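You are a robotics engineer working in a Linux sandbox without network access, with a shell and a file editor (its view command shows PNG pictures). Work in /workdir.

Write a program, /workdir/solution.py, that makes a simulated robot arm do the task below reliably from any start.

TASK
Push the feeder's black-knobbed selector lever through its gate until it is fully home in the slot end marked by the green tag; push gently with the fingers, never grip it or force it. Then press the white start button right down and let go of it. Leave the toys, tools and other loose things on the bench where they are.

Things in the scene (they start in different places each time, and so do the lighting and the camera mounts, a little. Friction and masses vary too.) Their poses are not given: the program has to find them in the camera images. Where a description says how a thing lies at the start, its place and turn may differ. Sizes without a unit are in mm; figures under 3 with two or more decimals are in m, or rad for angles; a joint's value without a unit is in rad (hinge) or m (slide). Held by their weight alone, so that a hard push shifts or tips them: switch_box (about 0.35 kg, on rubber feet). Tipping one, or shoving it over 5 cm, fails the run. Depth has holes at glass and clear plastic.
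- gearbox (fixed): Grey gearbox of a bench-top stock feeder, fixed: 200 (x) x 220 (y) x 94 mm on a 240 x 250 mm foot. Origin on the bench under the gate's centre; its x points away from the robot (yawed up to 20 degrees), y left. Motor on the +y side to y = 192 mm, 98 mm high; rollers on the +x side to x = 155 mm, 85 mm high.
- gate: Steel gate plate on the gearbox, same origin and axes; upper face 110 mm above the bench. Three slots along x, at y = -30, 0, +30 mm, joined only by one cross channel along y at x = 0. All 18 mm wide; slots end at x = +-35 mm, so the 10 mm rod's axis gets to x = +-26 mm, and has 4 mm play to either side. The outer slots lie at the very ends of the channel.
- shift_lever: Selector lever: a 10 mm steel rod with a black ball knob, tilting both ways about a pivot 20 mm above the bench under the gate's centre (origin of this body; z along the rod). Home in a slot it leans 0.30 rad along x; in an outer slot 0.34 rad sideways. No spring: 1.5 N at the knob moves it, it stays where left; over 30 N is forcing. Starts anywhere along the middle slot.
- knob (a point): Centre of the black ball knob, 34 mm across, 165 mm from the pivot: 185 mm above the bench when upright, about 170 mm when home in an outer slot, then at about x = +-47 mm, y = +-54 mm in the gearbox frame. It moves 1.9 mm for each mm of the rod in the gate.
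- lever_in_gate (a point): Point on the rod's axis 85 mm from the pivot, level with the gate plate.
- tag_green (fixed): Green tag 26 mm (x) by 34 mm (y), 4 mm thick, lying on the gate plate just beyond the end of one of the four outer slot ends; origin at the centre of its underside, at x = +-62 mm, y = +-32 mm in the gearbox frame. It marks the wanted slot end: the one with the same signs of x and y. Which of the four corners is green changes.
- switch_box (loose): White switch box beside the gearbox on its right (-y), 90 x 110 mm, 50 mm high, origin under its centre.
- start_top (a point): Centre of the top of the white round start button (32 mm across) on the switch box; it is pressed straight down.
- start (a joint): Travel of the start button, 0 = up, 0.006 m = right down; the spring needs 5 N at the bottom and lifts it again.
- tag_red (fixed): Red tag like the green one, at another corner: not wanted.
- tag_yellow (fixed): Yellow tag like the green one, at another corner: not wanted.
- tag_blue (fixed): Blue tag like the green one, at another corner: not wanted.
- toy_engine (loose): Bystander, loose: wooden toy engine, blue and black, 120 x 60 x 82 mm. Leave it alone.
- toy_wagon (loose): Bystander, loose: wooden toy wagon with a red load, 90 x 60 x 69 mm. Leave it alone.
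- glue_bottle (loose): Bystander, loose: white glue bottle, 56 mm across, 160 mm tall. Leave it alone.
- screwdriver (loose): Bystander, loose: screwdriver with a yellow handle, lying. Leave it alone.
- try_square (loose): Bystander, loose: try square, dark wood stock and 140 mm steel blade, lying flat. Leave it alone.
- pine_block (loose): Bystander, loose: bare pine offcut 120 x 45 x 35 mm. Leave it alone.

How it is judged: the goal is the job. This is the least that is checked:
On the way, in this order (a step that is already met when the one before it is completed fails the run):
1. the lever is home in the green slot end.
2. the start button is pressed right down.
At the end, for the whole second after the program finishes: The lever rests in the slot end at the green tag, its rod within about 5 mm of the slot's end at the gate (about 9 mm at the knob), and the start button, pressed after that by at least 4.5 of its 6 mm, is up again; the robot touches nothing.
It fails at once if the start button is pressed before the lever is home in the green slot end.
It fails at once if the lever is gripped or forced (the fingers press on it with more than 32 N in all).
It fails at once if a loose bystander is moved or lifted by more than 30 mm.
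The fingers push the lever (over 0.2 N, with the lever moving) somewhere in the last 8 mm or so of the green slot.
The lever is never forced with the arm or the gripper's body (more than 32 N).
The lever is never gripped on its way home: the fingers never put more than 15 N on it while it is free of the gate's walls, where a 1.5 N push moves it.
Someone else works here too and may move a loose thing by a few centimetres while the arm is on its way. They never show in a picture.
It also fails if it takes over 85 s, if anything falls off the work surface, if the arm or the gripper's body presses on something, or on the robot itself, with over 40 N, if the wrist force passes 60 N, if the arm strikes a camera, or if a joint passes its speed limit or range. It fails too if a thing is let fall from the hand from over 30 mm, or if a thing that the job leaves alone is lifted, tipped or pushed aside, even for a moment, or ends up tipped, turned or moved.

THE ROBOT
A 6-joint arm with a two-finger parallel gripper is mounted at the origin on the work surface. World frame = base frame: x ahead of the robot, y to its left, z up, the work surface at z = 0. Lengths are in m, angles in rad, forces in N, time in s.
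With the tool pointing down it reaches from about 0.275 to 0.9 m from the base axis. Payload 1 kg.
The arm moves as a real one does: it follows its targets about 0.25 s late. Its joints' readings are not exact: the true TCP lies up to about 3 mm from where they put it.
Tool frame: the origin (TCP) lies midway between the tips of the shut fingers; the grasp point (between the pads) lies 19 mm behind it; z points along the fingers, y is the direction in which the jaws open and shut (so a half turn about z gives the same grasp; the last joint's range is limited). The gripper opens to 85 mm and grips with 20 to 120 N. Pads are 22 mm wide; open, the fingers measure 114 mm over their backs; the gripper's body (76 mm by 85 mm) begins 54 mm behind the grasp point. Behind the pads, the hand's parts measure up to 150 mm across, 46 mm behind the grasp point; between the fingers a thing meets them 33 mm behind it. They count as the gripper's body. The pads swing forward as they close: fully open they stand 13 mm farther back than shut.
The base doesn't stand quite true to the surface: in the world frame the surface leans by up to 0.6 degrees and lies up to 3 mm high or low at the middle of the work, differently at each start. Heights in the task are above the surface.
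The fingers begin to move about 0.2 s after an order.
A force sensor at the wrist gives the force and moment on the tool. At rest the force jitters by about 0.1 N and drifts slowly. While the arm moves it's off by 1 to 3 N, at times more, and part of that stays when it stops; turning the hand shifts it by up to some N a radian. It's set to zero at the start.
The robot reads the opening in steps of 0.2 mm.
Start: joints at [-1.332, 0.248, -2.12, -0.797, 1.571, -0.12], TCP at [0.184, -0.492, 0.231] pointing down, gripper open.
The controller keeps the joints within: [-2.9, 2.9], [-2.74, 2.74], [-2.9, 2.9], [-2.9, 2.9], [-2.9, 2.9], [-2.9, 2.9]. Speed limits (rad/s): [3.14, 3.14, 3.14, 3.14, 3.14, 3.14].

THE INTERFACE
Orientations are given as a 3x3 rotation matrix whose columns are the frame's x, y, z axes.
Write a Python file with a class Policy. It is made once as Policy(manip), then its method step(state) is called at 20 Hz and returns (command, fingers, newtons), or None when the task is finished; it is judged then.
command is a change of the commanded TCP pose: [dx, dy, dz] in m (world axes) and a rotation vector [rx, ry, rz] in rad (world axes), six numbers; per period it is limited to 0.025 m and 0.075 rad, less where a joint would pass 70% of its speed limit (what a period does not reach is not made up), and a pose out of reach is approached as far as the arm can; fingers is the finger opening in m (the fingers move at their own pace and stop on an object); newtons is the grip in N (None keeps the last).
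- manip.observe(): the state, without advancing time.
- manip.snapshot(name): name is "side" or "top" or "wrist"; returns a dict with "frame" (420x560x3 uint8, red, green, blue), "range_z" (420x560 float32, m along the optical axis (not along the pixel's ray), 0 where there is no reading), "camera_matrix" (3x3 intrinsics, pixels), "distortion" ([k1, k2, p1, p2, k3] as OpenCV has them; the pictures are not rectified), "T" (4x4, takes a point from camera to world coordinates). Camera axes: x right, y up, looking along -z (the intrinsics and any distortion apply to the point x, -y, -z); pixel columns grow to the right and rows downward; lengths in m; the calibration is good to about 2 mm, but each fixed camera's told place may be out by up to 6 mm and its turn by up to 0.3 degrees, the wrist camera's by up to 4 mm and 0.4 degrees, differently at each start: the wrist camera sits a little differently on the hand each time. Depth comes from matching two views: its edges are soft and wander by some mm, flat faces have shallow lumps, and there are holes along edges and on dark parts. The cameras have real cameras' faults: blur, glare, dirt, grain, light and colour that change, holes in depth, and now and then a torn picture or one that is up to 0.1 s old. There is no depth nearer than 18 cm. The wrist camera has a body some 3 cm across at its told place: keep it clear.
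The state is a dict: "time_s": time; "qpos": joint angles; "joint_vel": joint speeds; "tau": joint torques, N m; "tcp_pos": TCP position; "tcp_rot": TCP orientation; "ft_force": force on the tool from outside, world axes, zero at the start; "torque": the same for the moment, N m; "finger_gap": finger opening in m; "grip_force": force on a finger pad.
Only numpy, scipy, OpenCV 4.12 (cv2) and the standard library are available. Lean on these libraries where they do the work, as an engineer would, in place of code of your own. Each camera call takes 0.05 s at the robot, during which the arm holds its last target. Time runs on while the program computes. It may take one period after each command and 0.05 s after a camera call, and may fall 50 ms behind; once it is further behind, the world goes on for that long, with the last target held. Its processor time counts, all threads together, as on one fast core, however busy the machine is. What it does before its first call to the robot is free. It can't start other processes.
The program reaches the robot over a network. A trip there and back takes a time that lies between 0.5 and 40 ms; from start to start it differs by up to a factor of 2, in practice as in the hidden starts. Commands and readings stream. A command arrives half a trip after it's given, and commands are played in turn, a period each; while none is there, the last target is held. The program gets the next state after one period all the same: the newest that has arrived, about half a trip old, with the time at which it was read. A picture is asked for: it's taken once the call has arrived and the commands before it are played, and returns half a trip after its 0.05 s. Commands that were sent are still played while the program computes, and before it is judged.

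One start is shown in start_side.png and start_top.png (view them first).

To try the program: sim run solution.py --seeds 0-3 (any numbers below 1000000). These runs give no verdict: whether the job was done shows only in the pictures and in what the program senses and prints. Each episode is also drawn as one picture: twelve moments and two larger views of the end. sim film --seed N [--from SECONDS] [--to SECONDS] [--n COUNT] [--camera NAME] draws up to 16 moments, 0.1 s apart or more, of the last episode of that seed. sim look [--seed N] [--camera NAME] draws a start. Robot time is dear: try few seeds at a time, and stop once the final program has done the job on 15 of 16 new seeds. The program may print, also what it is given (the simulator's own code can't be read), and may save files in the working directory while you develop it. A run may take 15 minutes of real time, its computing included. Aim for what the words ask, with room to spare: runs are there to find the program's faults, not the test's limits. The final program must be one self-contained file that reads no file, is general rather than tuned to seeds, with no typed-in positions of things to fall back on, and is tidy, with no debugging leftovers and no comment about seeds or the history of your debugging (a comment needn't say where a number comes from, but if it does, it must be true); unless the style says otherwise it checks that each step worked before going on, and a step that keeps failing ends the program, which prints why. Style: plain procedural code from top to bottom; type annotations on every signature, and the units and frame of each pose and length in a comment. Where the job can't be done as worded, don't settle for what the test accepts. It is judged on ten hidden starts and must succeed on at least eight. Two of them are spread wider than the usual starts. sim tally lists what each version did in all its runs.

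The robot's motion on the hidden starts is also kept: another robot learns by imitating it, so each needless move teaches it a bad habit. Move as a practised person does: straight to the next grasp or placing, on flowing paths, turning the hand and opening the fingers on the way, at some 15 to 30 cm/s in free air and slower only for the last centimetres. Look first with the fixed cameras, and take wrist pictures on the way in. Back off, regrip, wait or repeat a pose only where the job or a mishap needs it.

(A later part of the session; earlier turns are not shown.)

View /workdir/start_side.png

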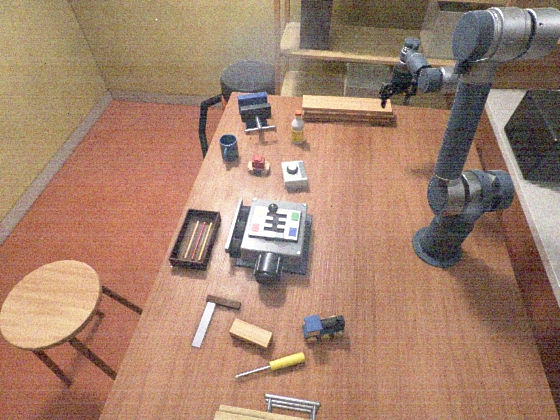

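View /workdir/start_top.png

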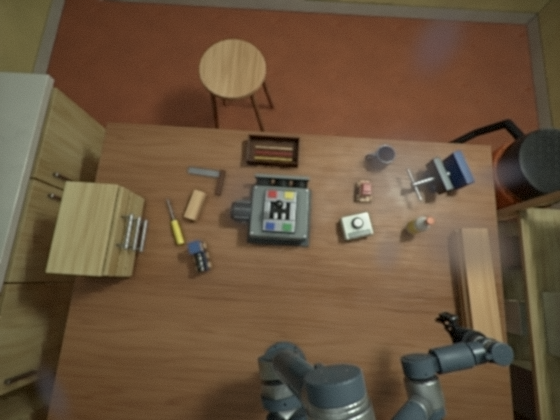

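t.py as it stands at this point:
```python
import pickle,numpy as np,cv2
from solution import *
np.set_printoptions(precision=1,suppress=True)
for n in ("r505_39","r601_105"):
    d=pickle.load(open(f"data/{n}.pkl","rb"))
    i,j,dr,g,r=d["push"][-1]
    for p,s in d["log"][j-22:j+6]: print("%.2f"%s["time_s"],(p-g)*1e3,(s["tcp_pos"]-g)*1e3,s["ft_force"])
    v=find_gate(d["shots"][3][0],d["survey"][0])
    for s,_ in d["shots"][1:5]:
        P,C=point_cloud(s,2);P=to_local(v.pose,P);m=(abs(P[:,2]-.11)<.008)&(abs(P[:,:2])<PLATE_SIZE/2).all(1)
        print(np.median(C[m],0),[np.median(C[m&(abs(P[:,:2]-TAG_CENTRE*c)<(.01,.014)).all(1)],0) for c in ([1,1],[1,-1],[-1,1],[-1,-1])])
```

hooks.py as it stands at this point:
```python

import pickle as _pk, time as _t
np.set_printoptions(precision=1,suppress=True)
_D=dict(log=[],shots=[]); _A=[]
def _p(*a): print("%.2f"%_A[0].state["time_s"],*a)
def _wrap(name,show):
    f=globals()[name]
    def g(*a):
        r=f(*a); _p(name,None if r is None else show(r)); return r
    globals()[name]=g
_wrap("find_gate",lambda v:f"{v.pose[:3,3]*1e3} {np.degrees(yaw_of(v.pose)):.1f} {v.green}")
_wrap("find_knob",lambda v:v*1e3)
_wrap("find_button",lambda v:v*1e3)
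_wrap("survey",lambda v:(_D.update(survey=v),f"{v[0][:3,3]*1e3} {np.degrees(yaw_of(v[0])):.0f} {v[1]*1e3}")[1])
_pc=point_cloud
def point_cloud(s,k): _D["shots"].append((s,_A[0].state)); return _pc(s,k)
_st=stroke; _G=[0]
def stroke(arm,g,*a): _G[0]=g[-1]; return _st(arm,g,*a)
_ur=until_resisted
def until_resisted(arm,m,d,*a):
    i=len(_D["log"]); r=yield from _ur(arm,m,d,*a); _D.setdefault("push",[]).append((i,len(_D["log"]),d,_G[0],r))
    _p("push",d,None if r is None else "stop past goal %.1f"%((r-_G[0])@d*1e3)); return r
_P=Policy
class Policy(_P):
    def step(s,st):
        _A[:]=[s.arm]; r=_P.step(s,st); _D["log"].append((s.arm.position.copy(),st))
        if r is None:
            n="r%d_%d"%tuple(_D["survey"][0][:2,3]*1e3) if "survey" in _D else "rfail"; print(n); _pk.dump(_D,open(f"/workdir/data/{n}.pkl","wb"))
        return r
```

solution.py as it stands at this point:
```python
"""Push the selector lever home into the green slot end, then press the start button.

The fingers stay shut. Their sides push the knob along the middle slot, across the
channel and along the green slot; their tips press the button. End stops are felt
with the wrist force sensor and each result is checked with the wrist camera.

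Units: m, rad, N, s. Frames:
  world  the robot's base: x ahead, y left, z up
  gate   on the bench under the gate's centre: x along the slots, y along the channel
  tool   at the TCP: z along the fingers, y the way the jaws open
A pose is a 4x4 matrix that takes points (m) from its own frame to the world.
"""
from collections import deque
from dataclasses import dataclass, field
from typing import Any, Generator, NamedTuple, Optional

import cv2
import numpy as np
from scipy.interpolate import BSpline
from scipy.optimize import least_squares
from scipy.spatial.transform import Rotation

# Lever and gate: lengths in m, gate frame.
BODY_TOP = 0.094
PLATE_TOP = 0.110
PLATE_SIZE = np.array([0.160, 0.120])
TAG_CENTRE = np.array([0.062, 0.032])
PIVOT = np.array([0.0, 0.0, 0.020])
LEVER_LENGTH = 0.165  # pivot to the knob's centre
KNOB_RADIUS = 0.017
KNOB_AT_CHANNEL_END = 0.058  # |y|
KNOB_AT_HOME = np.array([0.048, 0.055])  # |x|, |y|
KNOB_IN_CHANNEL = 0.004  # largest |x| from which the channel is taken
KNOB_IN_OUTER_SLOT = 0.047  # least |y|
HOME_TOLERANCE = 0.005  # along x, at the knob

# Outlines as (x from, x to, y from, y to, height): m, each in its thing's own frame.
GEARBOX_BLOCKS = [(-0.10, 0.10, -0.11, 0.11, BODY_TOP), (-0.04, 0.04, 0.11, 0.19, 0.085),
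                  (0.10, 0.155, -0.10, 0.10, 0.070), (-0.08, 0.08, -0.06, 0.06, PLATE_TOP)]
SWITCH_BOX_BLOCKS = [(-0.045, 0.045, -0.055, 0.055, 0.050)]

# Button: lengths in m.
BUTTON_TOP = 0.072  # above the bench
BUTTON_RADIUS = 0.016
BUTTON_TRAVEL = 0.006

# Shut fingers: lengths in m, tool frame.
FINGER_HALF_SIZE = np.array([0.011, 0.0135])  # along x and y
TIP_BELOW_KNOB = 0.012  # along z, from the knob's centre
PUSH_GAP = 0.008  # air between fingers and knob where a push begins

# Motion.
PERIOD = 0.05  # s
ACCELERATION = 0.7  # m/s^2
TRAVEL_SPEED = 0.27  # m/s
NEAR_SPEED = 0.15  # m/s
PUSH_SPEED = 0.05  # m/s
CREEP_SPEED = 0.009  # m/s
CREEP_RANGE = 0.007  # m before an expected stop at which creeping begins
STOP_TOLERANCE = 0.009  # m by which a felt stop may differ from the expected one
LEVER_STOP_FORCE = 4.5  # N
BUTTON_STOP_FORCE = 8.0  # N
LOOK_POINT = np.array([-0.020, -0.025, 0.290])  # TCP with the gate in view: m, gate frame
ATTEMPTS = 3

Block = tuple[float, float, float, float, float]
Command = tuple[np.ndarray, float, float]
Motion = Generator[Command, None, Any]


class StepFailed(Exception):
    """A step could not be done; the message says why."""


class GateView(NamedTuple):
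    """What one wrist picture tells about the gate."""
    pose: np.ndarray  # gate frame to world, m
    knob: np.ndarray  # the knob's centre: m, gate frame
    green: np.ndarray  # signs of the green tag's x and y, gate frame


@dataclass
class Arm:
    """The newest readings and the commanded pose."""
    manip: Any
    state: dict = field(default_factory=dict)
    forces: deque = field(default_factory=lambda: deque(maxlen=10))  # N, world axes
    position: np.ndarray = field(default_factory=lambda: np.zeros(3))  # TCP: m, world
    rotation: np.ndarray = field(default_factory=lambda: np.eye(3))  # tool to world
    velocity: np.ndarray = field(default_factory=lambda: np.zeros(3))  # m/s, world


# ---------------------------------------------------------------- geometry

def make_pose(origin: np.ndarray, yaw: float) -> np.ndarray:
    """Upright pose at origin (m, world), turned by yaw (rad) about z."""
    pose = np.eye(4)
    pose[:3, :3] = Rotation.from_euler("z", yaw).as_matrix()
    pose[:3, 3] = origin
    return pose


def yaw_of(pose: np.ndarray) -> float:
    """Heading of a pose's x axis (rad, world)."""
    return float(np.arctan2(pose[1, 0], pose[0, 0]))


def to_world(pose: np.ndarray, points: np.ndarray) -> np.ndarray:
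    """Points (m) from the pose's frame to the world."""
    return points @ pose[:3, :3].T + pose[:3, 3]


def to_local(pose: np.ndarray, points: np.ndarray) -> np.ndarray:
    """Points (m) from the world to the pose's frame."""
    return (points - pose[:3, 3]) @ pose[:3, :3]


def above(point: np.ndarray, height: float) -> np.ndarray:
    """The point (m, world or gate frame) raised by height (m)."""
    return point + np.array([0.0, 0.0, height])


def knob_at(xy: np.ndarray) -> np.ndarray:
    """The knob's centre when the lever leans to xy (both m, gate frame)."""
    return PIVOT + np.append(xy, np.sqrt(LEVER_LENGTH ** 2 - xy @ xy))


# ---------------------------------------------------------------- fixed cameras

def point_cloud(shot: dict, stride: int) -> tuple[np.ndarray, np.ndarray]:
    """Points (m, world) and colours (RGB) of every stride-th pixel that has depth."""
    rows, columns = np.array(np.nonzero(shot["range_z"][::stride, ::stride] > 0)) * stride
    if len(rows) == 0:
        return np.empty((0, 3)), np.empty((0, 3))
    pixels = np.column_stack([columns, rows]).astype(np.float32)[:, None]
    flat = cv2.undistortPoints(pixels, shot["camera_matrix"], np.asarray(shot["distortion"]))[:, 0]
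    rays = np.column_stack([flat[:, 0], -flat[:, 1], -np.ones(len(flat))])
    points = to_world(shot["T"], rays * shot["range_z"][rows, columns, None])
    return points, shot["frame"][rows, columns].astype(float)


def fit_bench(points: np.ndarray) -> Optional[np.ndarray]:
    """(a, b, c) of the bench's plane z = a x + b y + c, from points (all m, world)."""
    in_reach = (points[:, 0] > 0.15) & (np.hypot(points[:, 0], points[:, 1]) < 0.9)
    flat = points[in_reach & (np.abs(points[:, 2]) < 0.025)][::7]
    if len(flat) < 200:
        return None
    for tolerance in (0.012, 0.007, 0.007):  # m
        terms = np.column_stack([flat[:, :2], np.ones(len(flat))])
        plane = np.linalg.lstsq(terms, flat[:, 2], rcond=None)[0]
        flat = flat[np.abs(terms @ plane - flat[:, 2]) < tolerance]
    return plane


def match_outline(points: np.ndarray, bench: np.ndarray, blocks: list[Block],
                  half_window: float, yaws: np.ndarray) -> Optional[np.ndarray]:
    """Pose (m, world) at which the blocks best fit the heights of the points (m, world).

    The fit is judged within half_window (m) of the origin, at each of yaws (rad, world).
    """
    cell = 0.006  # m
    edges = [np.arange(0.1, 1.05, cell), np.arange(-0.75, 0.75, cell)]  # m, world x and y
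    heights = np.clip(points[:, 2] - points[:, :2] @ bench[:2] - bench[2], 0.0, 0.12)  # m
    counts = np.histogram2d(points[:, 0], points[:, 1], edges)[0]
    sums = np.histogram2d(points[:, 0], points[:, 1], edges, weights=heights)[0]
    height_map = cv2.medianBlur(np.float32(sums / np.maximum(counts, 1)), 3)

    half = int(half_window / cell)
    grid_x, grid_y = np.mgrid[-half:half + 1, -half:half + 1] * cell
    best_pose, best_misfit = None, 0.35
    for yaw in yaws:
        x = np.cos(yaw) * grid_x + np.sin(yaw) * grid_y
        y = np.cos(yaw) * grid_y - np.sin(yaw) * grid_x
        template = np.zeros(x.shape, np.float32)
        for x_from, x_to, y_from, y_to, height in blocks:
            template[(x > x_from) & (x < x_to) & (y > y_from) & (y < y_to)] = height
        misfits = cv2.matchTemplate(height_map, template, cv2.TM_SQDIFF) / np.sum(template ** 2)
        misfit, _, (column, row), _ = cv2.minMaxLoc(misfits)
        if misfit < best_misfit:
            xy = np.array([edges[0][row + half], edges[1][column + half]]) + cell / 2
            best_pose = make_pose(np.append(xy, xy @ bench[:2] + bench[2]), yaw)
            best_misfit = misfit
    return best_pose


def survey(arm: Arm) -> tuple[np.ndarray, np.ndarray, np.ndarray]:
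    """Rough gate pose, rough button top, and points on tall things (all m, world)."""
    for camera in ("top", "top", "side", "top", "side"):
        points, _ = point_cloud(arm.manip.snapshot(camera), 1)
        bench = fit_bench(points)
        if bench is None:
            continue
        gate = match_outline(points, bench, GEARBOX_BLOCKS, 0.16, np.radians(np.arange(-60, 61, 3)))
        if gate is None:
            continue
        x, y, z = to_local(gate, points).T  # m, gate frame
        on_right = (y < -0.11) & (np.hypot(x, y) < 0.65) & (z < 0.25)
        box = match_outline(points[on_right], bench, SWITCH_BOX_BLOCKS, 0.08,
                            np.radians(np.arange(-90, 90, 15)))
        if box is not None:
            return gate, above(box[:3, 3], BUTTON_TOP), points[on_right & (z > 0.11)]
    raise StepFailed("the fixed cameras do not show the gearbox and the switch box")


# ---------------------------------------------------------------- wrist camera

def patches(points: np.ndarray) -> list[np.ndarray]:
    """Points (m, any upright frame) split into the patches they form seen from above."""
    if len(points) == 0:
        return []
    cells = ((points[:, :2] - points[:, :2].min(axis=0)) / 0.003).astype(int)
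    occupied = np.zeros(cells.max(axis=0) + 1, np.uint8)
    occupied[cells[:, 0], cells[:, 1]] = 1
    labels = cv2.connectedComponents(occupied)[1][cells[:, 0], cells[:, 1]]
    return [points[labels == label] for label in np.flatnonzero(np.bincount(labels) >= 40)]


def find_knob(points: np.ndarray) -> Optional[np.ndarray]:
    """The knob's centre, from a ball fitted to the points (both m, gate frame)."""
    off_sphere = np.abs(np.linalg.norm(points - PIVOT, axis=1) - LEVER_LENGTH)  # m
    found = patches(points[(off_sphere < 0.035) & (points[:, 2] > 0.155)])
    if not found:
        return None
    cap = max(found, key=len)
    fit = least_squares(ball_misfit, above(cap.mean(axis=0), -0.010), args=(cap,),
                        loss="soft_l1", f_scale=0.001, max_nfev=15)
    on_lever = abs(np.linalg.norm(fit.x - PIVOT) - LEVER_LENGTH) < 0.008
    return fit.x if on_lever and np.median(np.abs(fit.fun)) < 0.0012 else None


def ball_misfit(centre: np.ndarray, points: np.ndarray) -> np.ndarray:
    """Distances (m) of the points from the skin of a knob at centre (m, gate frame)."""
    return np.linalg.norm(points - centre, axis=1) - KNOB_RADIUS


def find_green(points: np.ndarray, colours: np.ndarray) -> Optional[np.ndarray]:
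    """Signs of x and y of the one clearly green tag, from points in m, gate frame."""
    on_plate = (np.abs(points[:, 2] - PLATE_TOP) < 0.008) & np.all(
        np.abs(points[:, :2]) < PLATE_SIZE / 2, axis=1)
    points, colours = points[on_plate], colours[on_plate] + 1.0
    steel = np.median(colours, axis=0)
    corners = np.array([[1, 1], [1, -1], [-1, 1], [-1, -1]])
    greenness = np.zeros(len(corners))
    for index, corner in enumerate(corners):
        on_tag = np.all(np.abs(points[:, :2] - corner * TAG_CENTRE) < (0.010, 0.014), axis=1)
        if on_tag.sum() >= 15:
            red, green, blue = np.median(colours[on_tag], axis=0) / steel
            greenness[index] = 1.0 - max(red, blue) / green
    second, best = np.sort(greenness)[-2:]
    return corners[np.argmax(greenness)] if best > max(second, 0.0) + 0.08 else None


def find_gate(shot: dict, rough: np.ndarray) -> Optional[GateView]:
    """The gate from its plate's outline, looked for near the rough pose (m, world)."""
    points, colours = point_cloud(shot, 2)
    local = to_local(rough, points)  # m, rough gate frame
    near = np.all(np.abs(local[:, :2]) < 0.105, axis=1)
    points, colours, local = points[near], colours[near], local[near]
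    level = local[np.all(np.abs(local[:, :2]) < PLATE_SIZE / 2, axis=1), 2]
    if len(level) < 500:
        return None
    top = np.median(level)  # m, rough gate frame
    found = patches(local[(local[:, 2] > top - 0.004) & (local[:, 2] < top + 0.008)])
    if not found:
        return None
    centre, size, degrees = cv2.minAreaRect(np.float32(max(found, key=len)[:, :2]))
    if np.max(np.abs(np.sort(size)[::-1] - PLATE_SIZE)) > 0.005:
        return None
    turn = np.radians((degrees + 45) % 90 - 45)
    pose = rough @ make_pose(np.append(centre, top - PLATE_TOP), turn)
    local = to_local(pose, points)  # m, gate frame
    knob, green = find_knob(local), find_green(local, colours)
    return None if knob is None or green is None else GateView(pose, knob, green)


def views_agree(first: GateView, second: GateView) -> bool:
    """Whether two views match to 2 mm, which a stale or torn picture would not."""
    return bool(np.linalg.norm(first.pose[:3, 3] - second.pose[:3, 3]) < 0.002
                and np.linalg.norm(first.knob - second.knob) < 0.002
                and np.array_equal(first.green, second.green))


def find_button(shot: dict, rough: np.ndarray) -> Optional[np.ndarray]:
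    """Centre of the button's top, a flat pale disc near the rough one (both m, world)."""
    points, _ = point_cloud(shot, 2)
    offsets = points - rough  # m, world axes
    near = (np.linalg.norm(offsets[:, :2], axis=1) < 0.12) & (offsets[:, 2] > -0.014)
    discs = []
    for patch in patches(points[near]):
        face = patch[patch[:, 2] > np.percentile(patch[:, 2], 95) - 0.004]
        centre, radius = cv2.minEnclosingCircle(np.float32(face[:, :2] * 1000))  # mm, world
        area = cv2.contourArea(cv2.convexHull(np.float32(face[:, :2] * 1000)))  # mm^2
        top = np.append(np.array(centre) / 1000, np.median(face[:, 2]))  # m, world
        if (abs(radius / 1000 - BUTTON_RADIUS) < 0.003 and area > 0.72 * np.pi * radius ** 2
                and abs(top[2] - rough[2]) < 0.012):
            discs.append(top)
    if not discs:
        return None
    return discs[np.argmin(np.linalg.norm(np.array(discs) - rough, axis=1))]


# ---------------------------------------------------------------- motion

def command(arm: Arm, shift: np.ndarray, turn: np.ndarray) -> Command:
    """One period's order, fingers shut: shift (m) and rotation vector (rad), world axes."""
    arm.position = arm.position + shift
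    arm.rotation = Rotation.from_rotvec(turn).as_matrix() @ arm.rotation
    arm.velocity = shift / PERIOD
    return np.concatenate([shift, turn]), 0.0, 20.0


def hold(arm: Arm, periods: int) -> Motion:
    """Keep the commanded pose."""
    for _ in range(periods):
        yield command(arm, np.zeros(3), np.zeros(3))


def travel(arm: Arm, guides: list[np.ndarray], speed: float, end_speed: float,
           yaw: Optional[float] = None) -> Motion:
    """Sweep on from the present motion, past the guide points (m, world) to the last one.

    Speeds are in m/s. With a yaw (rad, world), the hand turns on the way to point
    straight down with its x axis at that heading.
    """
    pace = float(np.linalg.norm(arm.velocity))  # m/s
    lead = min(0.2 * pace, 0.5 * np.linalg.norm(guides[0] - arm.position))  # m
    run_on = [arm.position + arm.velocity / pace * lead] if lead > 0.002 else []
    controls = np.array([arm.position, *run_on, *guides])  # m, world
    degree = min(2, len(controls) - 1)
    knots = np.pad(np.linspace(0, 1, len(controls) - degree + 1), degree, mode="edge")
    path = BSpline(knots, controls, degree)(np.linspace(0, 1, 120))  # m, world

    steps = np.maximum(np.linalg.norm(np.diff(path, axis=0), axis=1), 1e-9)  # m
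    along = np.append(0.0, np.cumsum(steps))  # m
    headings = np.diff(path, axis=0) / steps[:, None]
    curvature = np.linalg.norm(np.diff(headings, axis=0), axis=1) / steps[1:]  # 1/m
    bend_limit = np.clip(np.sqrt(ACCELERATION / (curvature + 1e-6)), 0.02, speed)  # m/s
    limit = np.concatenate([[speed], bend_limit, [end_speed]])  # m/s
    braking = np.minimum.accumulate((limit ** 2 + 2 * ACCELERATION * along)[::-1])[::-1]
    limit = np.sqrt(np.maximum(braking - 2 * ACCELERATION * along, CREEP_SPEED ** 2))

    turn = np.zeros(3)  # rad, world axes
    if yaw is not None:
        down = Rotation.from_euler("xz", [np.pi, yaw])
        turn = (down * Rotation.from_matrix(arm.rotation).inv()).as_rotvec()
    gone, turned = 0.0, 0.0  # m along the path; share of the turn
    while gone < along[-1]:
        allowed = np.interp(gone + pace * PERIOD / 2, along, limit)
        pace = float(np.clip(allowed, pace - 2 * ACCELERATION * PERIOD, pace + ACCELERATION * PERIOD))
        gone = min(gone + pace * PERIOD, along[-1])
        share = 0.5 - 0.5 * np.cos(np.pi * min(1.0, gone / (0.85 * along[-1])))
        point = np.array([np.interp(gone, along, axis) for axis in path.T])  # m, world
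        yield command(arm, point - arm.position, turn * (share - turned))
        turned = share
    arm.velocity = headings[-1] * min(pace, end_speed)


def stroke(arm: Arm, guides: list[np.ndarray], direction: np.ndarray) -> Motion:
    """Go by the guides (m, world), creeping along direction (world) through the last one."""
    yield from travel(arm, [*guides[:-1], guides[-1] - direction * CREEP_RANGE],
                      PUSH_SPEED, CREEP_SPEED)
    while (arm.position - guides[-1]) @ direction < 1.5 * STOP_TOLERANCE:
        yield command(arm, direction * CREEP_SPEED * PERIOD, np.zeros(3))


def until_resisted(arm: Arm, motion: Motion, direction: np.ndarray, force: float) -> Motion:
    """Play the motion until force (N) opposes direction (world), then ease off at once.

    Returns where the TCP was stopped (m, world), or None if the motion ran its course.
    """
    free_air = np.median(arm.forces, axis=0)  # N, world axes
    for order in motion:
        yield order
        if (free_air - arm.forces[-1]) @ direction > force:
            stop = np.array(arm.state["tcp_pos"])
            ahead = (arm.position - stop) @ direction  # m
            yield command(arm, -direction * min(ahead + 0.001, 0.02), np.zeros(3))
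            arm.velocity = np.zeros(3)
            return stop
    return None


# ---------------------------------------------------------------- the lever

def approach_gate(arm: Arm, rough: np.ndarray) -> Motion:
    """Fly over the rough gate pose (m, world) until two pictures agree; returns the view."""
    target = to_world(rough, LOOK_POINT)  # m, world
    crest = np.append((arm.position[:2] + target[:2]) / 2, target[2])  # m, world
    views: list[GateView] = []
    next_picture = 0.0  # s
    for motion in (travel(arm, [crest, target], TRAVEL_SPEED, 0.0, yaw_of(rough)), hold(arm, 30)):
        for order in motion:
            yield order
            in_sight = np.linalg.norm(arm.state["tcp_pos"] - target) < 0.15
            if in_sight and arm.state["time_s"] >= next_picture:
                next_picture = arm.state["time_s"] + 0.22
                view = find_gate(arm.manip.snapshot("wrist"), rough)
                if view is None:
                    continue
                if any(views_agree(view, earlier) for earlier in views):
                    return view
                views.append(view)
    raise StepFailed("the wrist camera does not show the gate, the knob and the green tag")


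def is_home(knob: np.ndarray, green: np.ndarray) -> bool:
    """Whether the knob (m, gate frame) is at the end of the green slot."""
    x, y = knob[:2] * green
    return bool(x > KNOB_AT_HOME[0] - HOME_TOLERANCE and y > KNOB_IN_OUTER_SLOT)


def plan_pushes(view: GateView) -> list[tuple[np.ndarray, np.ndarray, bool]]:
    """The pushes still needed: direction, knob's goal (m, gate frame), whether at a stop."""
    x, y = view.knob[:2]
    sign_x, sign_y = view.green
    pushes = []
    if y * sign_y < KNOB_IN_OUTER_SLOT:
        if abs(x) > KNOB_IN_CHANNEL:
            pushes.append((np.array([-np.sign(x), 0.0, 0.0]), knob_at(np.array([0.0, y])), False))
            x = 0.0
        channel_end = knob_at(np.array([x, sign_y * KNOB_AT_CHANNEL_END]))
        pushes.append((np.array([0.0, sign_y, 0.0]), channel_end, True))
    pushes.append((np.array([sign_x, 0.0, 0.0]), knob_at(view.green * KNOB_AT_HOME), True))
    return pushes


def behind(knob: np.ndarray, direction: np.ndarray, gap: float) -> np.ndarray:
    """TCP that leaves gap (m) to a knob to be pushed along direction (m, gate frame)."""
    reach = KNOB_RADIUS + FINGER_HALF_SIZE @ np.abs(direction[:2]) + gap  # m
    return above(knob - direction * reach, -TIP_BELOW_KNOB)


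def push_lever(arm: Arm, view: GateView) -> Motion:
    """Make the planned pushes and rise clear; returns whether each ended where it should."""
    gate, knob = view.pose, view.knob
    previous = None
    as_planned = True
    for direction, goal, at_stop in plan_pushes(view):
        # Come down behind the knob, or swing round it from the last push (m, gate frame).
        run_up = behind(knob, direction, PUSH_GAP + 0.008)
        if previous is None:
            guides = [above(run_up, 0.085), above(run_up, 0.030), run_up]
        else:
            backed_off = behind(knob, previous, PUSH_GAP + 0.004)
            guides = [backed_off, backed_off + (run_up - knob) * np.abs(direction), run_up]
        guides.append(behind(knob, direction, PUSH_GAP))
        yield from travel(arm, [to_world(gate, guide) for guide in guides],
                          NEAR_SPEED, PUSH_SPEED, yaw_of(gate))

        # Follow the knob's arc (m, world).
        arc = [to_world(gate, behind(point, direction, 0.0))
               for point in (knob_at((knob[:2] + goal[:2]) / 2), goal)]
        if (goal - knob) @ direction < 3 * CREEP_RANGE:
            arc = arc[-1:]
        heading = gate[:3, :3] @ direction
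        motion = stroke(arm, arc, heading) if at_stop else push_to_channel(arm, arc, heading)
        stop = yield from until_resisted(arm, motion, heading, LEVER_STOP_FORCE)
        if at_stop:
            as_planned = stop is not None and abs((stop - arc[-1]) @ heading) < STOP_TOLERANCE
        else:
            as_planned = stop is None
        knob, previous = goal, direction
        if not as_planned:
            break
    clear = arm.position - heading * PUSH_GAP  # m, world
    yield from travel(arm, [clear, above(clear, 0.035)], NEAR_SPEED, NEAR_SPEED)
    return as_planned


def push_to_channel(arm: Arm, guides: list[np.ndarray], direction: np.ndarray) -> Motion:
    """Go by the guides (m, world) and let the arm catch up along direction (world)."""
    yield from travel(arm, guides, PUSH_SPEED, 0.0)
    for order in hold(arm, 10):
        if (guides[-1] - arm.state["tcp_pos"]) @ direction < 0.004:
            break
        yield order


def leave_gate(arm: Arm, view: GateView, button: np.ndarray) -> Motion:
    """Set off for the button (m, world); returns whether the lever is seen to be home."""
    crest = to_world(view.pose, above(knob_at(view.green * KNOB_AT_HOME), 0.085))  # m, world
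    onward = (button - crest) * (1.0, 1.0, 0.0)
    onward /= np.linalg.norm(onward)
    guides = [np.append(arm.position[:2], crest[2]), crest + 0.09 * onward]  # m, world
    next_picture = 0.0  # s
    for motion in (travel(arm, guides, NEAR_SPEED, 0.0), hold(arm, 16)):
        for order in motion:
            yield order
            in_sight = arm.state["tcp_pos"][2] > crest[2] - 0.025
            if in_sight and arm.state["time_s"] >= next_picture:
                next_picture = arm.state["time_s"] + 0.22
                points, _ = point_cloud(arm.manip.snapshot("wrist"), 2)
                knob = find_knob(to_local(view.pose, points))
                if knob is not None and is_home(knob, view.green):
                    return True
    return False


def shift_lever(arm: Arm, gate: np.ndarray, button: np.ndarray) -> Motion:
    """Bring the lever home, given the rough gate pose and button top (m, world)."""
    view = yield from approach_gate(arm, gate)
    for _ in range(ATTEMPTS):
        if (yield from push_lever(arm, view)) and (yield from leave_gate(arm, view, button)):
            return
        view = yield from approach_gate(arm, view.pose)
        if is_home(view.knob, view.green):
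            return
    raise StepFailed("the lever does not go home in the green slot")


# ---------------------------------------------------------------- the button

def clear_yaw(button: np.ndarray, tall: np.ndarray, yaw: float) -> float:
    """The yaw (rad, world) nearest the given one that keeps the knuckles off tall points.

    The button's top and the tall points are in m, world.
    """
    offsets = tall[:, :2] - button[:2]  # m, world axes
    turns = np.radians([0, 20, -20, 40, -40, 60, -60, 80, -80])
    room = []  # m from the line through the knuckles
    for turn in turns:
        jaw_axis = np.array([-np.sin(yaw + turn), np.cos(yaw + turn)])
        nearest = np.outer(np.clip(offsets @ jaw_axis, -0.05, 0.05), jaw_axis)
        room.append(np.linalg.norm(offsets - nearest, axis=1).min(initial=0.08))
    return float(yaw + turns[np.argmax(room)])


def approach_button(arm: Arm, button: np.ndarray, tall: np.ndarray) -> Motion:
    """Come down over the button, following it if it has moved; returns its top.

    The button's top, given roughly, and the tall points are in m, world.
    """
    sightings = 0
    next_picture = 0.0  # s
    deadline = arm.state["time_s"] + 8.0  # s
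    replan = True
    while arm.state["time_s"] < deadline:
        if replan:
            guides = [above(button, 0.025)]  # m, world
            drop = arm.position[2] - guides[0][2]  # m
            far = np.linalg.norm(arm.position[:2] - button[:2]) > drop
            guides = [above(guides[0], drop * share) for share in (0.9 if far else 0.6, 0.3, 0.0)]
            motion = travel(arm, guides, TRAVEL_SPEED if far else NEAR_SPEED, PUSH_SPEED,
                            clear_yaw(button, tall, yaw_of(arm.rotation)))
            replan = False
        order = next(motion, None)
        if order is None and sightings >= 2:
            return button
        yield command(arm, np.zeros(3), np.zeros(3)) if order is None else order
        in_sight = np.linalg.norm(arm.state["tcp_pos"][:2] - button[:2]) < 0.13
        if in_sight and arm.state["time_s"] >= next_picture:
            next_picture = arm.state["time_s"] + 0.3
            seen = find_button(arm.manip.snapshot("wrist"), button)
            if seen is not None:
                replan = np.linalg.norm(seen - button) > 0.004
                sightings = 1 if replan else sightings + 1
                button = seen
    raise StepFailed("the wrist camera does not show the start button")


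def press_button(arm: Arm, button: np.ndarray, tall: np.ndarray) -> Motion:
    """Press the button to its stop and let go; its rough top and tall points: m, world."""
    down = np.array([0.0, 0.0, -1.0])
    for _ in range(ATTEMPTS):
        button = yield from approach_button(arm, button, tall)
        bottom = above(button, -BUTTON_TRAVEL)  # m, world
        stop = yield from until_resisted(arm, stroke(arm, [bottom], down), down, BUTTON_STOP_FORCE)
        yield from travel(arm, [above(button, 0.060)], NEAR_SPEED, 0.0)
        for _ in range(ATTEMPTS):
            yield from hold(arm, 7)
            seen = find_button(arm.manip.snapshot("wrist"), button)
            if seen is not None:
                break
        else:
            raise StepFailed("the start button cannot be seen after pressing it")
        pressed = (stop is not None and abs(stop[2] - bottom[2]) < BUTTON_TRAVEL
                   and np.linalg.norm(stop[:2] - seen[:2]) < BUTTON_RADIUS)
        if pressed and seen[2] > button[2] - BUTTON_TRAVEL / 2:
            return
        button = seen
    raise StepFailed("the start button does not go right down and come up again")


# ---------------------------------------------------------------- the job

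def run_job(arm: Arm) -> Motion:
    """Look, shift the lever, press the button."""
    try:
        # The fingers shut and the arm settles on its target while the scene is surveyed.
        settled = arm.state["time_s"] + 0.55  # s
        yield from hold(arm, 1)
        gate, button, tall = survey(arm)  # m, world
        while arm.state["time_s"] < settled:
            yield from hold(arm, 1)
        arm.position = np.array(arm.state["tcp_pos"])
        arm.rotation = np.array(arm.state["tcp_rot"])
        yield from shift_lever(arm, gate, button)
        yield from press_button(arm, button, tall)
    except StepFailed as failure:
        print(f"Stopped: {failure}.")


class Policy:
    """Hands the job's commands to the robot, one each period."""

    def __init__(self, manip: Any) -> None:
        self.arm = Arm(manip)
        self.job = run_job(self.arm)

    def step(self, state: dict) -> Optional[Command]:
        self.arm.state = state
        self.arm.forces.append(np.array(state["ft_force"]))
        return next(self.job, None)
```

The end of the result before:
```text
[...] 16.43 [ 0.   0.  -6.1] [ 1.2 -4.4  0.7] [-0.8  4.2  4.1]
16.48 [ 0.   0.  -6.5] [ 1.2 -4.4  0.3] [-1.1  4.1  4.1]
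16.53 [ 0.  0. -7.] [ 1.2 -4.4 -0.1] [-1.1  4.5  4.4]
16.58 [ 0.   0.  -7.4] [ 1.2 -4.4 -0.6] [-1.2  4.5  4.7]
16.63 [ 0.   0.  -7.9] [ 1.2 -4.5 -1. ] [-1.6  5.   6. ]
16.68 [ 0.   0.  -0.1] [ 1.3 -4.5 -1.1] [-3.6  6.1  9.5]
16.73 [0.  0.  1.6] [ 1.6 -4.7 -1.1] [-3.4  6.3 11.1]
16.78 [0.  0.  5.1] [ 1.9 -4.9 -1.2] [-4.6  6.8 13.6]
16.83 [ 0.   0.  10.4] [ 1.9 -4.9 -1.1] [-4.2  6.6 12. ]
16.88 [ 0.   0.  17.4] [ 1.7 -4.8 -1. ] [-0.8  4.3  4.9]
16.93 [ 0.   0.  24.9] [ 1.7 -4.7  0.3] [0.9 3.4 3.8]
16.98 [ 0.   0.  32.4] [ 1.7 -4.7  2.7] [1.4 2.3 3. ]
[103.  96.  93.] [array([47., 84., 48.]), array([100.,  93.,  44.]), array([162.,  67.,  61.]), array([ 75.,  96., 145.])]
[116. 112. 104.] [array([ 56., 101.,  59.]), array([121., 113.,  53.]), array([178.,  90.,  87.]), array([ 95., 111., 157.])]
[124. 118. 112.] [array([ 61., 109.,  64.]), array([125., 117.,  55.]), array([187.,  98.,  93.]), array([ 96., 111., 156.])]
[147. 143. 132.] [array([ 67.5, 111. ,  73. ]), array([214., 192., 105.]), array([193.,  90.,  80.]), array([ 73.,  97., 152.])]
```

```bash
cd /workdir; cat > t.py <<'E'
import pickle,numpy as np,cv2
np.set_printoptions(precision=1,suppress=True,linewidth=200)
for n in ("r505_39","r601_105"):
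    d=pickle.load(open(f"data/{n}.pkl","rb"))
    for p,s in d["log"][:24]: print("%.2f"%s["time_s"],p*1e3,s["tcp_pos"]*1e3,s["qpos"]*1e3,s["tcp_rot"][:,2]*1e3)
E
python3 t.py
```

```text
0.00 [0. 0. 0.] [ 183.2 -486.8  224.4] [-1332.1   253.3 -2126.8  -790.8  1570.8  -120.2] [  -4.3   17.9 -999.8]
0.04 [0. 0. 0.] [ 183.1 -486.4  223.9] [-1332.1   253.7 -2127.3  -790.4  1570.7  -120.1] [  -4.7   19.3 -999.8]
0.23 [0. 0. 0.] [ 183.2 -486.6  224.2] [-1332.1   253.5 -2127.1  -790.7  1570.8  -120.1] [  -4.5   18.6 -999.8]
0.28 [0. 0. 0.] [ 183.2 -487.   224.7] [-1332.1   253.1 -2126.6  -791.1  1570.8  -120.1] [  -4.2   17.3 -999.8]
0.33 [0. 0. 0.] [ 183.2 -486.7  224.3] [-1332.1   253.4 -2126.9  -790.8  1570.8  -120.1] [  -4.4   18.2 -999.8]
0.38 [0. 0. 0.] [ 183.1 -486.6  224.2] [-1332.1   253.5 -2127.1  -790.6  1570.8  -120.1] [  -4.6   18.6 -999.8]
0.42 [0. 0. 0.] [ 183.2 -486.9  224.6] [-1332.1   253.2 -2126.7  -791.   1570.8  -120.1] [  -4.3   17.5 -999.8]
0.47 [0. 0. 0.] [ 183.2 -486.7  224.4] [-1332.    253.3 -2126.9  -790.8  1570.8  -120.1] [  -4.4   18.  -999.8]
0.53 [0. 0. 0.] [ 183.1 -486.6  224.2] [-1332.1   253.4 -2127.1  -790.6  1570.8  -120.1] [  -4.5   18.6 -999.8]
0.57 [ 184.1 -485.3  224.9] [ 183.2 -486.8  224.5] [-1332.1   253.2 -2126.8  -790.9  1570.8  -120.1] [  -4.4   17.7 -999.8]
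0.62 [ 185.8 -482.4  225.7] [ 183.2 -486.8  224.5] [-1332.    253.2 -2126.8  -790.9  1570.9  -120.1] [  -4.3   17.8 -999.8]
0.68 [ 188.4 -478.   227. ] [ 183.2 -486.6  224.2] [-1332.1   253.5 -2127.1  -790.7  1570.8  -120.1] [  -4.5   18.5 -999.8]
0.72 [ 191.9 -472.2  228.7] [ 183.2 -486.8  224.4] [-1332.1   253.3 -2126.8  -790.9  1570.8  -120.1] [  -4.3   17.9 -999.8]
0.78 [ 196.2 -464.9  230.8] [ 183.2 -486.7  224.5] [-1332.1   252.9 -2126.9  -790.7  1570.7  -119.3] [  -4.4   17.7 -999.8]
0.82 [ 201.5 -456.1  233.2] [ 183.7 -486.3  225.5] [-1330.7   250.3 -2127.6  -790.4  1570.4  -117.1] [  -4.3   16.1 -999.9]
0.88 [ 207.6 -445.9  236. ] [ 185.5 -485.4  228.1] [-1327.1   244.4 -2129.1  -791.   1570.6  -113.7] [  -3.    11.4 -999.9]
0.93 [ 214.3 -434.6  239. ] [ 187.8 -482.8  230.4] [-1321.4   236.  -2133.9  -791.   1570.5  -109.2] [   -2.3     7.7 -1000. ]
0.97 [ 221.  -423.2  242. ] [ 190.9 -478.5  232.7] [-1313.4   225.4 -2141.2  -790.7  1570.6  -103.8] [   -1.5     4.9 -1000. ]
1.02 [ 227.8 -411.9  244.8] [ 194.9 -473.1  235.4] [-1303.1   212.4 -2150.4  -790.4  1570.5   -97.8] [   -0.7     1.5 -1000. ]
1.07 [ 234.5 -400.6  247.6] [ 199.7 -466.1  238.3] [-1290.2   196.8 -2160.9  -787.4  1570.5   -91.9] [   -0.1    -0.6 -1000. ]
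1.12 [ 241.3 -389.2  250.4] [ 205.1 -457.5  241. ] [-1275.1   179.4 -2173.2  -782.7  1570.7   -86.7] [    0.1    -0.9 -1000. ]
1.18 [ 248.  -377.8  253. ] [ 210.8 -448.1  243.7] [-1258.3   160.7 -2186.1  -777.4  1570.6   -82.8] [    0.3    -1.3 -1000. ]
1.23 [ 254.8 -366.4  255.6] [ 217.  -438.2  246.6] [-1240.    141.3 -2199.2  -771.7  1570.7   -80.5] [    0.6    -1.9 -1000. ]
1.27 [ 261.6 -355.   258.1] [ 223.4 -427.8  249.5] [-1220.3   121.2 -2212.2  -765.5  1570.7   -80.1] [    0.9    -2.7 -1000. ]
0.00 [0. 0. 0.] [ 183.3 -487.2  227.4] [-1332.1   247.6 -2126.7  -790.8  1570.8  -120.1] [  -3.1   12.4 -999.9]
0.04 [0. 0. 0.] [ 183.2 -487.2  227.3] [-1332.2   247.6 -2126.8  -790.8  1570.8  -120.1] [  -3.1   12.4 -999.9]
0.23 [0. 0. 0.] [ 183.3 -487.2  227.4] [-1332.1   247.6 -2126.7  -790.8  1570.7  -120.1] [  -3.1   12.3 -999.9]
0.28 [0. 0. 0.] [ 183.3 -487.2  227.4] [-1332.1   247.6 -2126.7  -790.9  1570.8  -120.1] [  -3.    12.2 -999.9]
0.33 [0. 0. 0.] [ 183.2 -487.1  227.3] [-1332.1   247.6 -2126.8  -790.7  1570.7  -120.1] [  -3.1   12.5 -999.9]
0.38 [0. 0. 0.] [ 183.2 -487.2  227.4] [-1332.2   247.6 -2126.7  -790.8  1570.7  -120.1] [  -3.1   12.3 -999.9]
0.42 [0. 0. 0.] [ 183.3 -487.2  227.4] [-1332.1   247.6 -2126.6  -790.9  1570.7  -120.1] [  -3.    12.2 -999.9]
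0.47 [0. 0. 0.] [ 183.3 -487.2  227.3] [-1332.1   247.6 -2126.7  -790.8  1570.8  -120.1] [  -3.    12.4 -999.9]
0.53 [0. 0. 0.] [ 183.2 -487.2  227.3] [-1332.2   247.7 -2126.7  -790.8  1570.8  -120.1] [  -3.1   12.5 -999.9]
0.57 [ 184.2 -485.8  227.7] [ 183.2 -487.2  227.4] [-1332.2   247.6 -2126.7  -790.9  1570.7  -120.1] [  -3.1   12.2 -999.9]
0.62 [ 186.2 -483.   228.3] [ 183.2 -487.2  227.4] [-1332.2   247.7 -2126.7  -790.8  1570.7  -120.1] [  -3.1   12.4 -999.9]
0.68 [ 189.2 -478.7  229.1] [ 183.2 -487.2  227.3] [-1332.2   247.7 -2126.7  -790.8  1570.7  -120.1] [  -3.1   12.4 -999.9]
0.72 [ 193.1 -473.1  230.3] [ 183.3 -487.2  227.4] [-1332.2   247.5 -2126.7  -790.7  1570.8  -120.1] [  -3.    12.3 -999.9]
0.78 [ 198.1 -466.   231.7] [ 183.2 -487.2  227.8] [-1332.1   246.6 -2126.8  -790.7  1570.6  -119.2] [  -3.    11.5 -999.9]
0.82 [ 204.  -457.5  233.3] [ 184. -487.  229.] [-1330.5   244.4 -2126.9  -790.8  1570.4  -116.7] [   -2.7     9.3 -1000. ]
0.88 [ 210.9 -447.6  235.3] [ 185.8 -485.7  230.4] [-1326.5   240.1 -2128.9  -791.   1570.4  -112.8] [   -2.1     6.9 -1000. ]
0.93 [ 218.6 -436.6  237.3] [ 188.4 -482.8  231.5] [-1320.3   234.1 -2133.8  -791.4  1570.5  -107.5] [   -1.7     5.4 -1000. ]
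0.97 [ 226.2 -425.7  239.3] [ 191.8 -478.4  232.6] [-1311.7   226.1 -2141.   -791.4  1570.4  -100.8] [   -1.6     4.6 -1000. ]
1.02 [ 233.8 -414.7  241.3] [ 196.2 -472.9  234.1] [-1300.5   215.9 -2149.8  -791.4  1570.4   -93. ] [   -1.3     3.3 -1000. ]
1.07 [ 241.5 -403.8  243.3] [ 201.6 -466.1  236. ] [-1286.7   203.4 -2160.4  -791.4  1570.5   -84.5] [   -0.8     1.4 -1000. ]
1.12 [ 249.1 -392.8  245.2] [ 207.9 -458.4  238.2] [-1270.3   189.2 -2172.   -791.4  1570.6   -75.9] [    0.1    -1.  -1000. ]
1.18 [ 256.8 -381.8  247. ] [ 214.6 -449.9  240.6] [-1252.1   173.9 -2184.4  -791.4  1570.6   -67.7] [    1.1    -3.8 -1000. ]
1.23 [ 264.4 -370.9  248.8] [ 221.7 -440.5  242.9] [-1232.4   157.8 -2196.7  -789.2  1570.7   -60.4] [    1.7    -5.2 -1000. ]
1.27 [ 272.1 -359.9  250.6] [ 228.9 -430.4  244.8] [-1211.4   141.5 -2209.3  -785.6  1570.7   -54.5] [    1.8    -5.3 -1000. ]
```

```bash
cd /workdir; cat > ed.py <<'E'
s=open('solution.py').read()
def rep(a,b,n=1):
    global s
    assert s.count(a)==n,(a,s.count(a)); s=s.replace(a,b)
def between(a,b,new):
    global s
    i=s.index(a); j=s.index(b,i); s=s[:i]+new+s[j:]
rep("from typing","from itertools import permutations\nfrom typing")
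rep("TAG_CENTRE = np.array([0.062, 0.032])\n","TAG_CENTRE = np.array([0.062, 0.032])  # |x|, |y|\n")
rep("TIP_BELOW_KNOB =","TIP_CORNER = np.array([0.010, 0.007, 0.0])  # the one at the top right in wrist pictures\nTIP_BELOW_KNOB =")
rep("PERIOD = 0.05  # s\n","PERIOD = 0.05  # s\nSTART_TARGET = np.array([0.184, -0.492, 0.231])  # the controller's first TCP target: m, world\n")
rep("CREEP_SPEED = 0.009","CREEP_SPEED = 0.010")
rep("CREEP_RANGE = 0.007","CREEP_RANGE = 0.006")
rep("[-0.020, -0.025, 0.290]","[-0.020, -0.040, 0.295]")
rep('''"""The newest readings and the commanded pose."""''','''"""The newest readings, the commanded pose and the wrist camera's measured errors."""''')
rep("# m/s, world\n\n","# m/s, world\n    mount_errors: list = field(default_factory=list)  # m, camera axes\n\n")
rep('arm.manip.snapshot("wrist")','wrist_picture(arm)',4)
rep("def patches(",'''def mount_error(shot: dict, state: dict) -> Optional[np.ndarray]:
    """How far the fingertips are seen from where they are (m, camera axes).

    They are too near to have depth, so they show as the corner of a hole in it.
    """
    tool_to_camera = shot["T"][:3, :3].T @ state["tcp_rot"]
    corner = tool_to_camera @ (TIP_CORNER - WRIST_CAMERA) * (1, -1, -1)  # m, OpenCV's camera axes
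    expected = cv2.projectPoints(corner[None], np.zeros(3), np.zeros(3), shot["camera_matrix"],
                                 np.asarray(shot["distortion"]))[0].ravel()  # pixels
    template = np.zeros((20, 40), np.float32)
    template[10:, :30] = 1.0
    search = 18  # pixels
    column, row = np.round(expected).astype(int)
    window = shot["range_z"][row - 10 - search:row + 10 + search,
                             column - 30 - search:column + 10 + search]
    misfits = cv2.matchTemplate(np.float32(window == 0), template, cv2.TM_SQDIFF)
    misfit, _, place, _ = cv2.minMaxLoc(misfits)
    if misfit > 0.08 * template.size:
        return None
    seen = np.array([column, row]) + place - search - 0.5  # pixels
    right, down = (seen - expected) / np.diag(shot["camera_matrix"])[:2] * corner[2]
    return np.array([right, -down, 0.0])


def wrist_picture(arm: Arm) -> dict:
    """A wrist picture whose pose (m, world) is corrected for the camera's mounting."""
    shot = arm.manip.snapshot("wrist")
    error = mount_error(shot)
    if error is not None:
        arm.mount_errors.append(error)
    pose = np.array(shot["T"])  # camera to world, m
    if arm.mount_errors:
        pose[:3, 3] -= pose[:3, :3] @ np.median(arm.mount_errors, axis=0)
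    return {**shot, "T": pose}


def patches(''')
rep("def mount_error(shot: dict, state: dict)","def mount_error(shot: dict)")
between("    tool_to_camera =","    expected =","    corner = TIP_CORNER * (1, -1, -1)  # m, OpenCV's camera axes\n")
rep("TIP_CORNER = np.array([0.010, 0.007, 0.0])  # the one at the top right in wrist pictures\n","")
rep("# Motion.\n","# The shut fingertips' top right corner: m, frame of a wrist camera mounted as told.\nTIP_CORNER = np.array([-0.0078, -0.0228, -0.1589])\n\n# Motion.\n")
between("def find_green","def find_gate",'''def find_green(points: np.ndarray, colours: np.ndarray) -> Optional[np.ndarray]:
    """Signs of the green tag's x and y, from points (m, gate frame) and their colours.

    The four colours are dealt out to the four corners together, so that a tint of the
    light or a tag paled by glare does not mislead.
    """
    hues = np.array([[-1, 2, -1], [2, -1, -1], [1, 1, -2], [-1, -1, 2]]) / np.sqrt(6)  # green first
    corners = np.array([[1, 1], [1, -1], [-1, 1], [-1, -1]])
    on_plate = np.abs(points[:, 2] - PLATE_TOP) < 0.008
    likeness = np.zeros((len(corners), len(hues)))
    for index, corner in enumerate(corners):
        on_tag = on_plate & np.all(np.abs(points[:, :2] - corner * TAG_CENTRE) < (0.010, 0.014), axis=1)
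        if on_tag.sum() >= 10:
            colour = np.median(colours[on_tag], axis=0) + 1.0
            likeness[index] = hues @ colour / colour.max()
    scores = np.full(len(corners), -np.inf)  # of the best deal with green at each corner
    for deal in permutations(range(len(corners))):
        scores[deal[0]] = max(scores[deal[0]], np.trace(likeness[list(deal)]))
    second, best = np.sort(scores)[-2:]
    return corners[np.argmax(scores)] if best > second + 0.05 else None


''')
rep("a flat pale disc near the rough one (both m, world)","a disc above a lid, near the rough one (both m, world)")
between("        if (abs(radius / 1000","            discs.append",'''        if (abs(radius / 1000 - BUTTON_RADIUS) > 0.003 or area < 0.72 * np.pi * radius ** 2
                or abs(top[2] - rough[2]) > 0.015):
            continue
        ring = np.abs(np.linalg.norm(points[:, :2] - top[:2], axis=1) - 0.030) < 0.003
        if ring.any() and abs(top[2] - np.median(points[ring, 2]) - (BUTTON_TOP - LID_TOP)) < 0.008:
''')
between("    offsets = points - rough  # m, world axes","    discs = []",'''    points = points[np.linalg.norm(points[:, :2] - rough[:2], axis=1) < 0.12]
    on_lid = np.abs(points[:, 2] - (rough[2] - BUTTON_TOP + LID_TOP)) < 0.015
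    if on_lid.sum() < 100:
        return None
    raised = points[:, 2] > np.median(points[on_lid, 2]) + 0.008
''')
rep("patches(points[near]):","patches(points[raised]):")
rep("BUTTON_TOP = 0.072  # above the bench\n","LID_TOP = 0.050  # above the bench\nBUTTON_TOP = 0.072  # above the bench\n")
rep("# Button: lengths","# Switch box and button: lengths")
rep("- target) < 0.15","- target) < 0.11")
rep("crest + 0.09 * onward","crest + 0.12 * onward")
rep("travel(arm, guides, NEAR_SPEED, 0.0), hold(arm, 16)","travel(arm, guides, TRAVEL_SPEED, 0.0), hold(arm, 16)")
rep('''arm.state["time_s"] + 0.3\n''','''arm.state["time_s"] + 0.4\n''')
between("        # The fingers shut and the arm settles","        yield from shift_lever",'''        gate, button, tall = survey(arm)  # m, world
''')
rep('''press the button."""
    try:''','''press the button."""
    # Commands add to the controller's target, which the resting arm misses by some mm.
    arm.position = START_TARGET.copy()
    arm.rotation = pointing_down(yaw_of(arm.state["tcp_rot"])).as_matrix()
    try:''')
rep('''        down = Rotation.from_euler("xz", [np.pi, yaw])
        turn = (down *''','''        turn = (pointing_down(yaw) *''')
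rep("def to_world(",'''def pointing_down(yaw: float) -> Rotation:
    """Tool orientation with the fingers straight down and its x axis at yaw (rad, world)."""
    return Rotation.from_euler("xz", [np.pi, yaw])


def to_world(''')
open('solution.py','w').write(s)
E
python3 ed.py; cat > t.py <<'E'
import pickle,glob
from solution import *
np.set_printoptions(precision=1,suppress=True,linewidth=200)
m=lambda x: None if x is None else x*1e3
for f in sorted(glob.glob("data/w*")):
    d=pickle.load(open(f,"rb"));g=d["g"];G=make_pose(np.r_[g[:2],0],np.radians(g[2]))
    print(f,[m(mount_error(s)) for s,_ in d["pics"]],find_gate(d["pics"][0][0],G).green,[m(find_button(s,np.r_[d["b"][:2],.072])) for s,_ in d["pics"][2:]])
for f in glob.glob("data/r*"):
    d=pickle.load(open(f,"rb"));print(f)
    for s,_ in d["shots"][1:]:
        v=find_gate(s,d["survey"][0]); print(m(mount_error(s)),v and v.green,m(find_button(s,d["survey"][1])))
E
python3 t.py
sed -i 's/print(n); _pk/print(n,"mount",np.median(s.arm.mount_errors,0)*1e3,len(s.arm.mount_errors)); _pk/' hooks.py
```

```text
data/w4950.pkl [array([-1.8, -1.7,  0. ]), array([-1.4, -1.7,  0. ]), array([-1.8, -1.7,  0. ]), array([-1.8, -1.7,  0. ])] [-1  1] [array([ 454. , -212.6,   71.8]), array([ 454. , -213. ,   71.5])]
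data/w5070.pkl [array([-1. , -3.8,  0. ]), None, array([-0.5, -3.8,  0. ]), array([-0.5, -3.8,  0. ])] [-1  1] [array([ 518.1, -294.4,   76.2]), array([ 518.7, -294.4,   76.3])]
data/w5790.pkl [array([-1.4, -3.3,  0. ]), array([-1.4, -3.3,  0. ]), array([-1.4, -3.3,  0. ]), array([-1.4, -3.8,  0. ])] [ 1 -1] [array([ 406.9, -303.6,   70.4]), array([ 407.2, -303. ,   70.4])]
data/w5970.pkl [array([-4.7, -2.9,  0. ]), array([-4.7, -2.9,  0. ]), array([-4.7, -2.9,  0. ]), array([-4.3, -2.5,  0. ])] [1 1] [array([ 453.3, -240.8,   75.7]), array([ 453.6, -240.9,   75.6])]
data/r601_105.pkl
[-4.7 -2.9  0. ] None [ 454.  -240.6   75.4]
[-4.3 -2.9  0. ] [1 1] [ 453.  -239.2   75.2]
[-4.7 -2.9  0. ] [1 1] None
[-4.7 -2.9  0. ] [1 1] None
[-4.7 -2.9  0. ] None [ 453.6 -240.3   75.5]
[-4.7 -2.9  0. ] None [ 454.  -240.9   75.6]
[-4.7 -2.9  0. ] None [ 453.6 -240.7   75.7]
None None [ 453.7 -241.2   75.6]
[-4.7 -2.9  0. ] None [ 453.4 -241.1   75.6]
[-4.7 -2.9  0. ] None [ 454.  -241.3   75.6]
data/r505_39.pkl
[-0.5 -3.8  0. ] [-1  1] [ 519.1 -292.2   75.5]
[-0.5 -3.8  0. ] [-1  1] [ 517.8 -291.7   75.4]
[-1.  -3.8  0. ] [-1  1] [ 518.3 -290.9   74.8]
[-1.  -3.8  0. ] [-1  1] None
None [-1  1] None
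[-0.5 -3.8  0. ] None [ 517.8 -293.1   75.8]
[-1.  -3.8  0. ] None [ 518.3 -293.4   76.2]
[-1.  -3.8  0. ] None [ 518.2 -294.    76.2]
[-1.  -3.8  0. ] None [ 518.6 -294.    76.1]
[-1.  -3.8  0. ] None [ 519.  -294.8   76.3]
```

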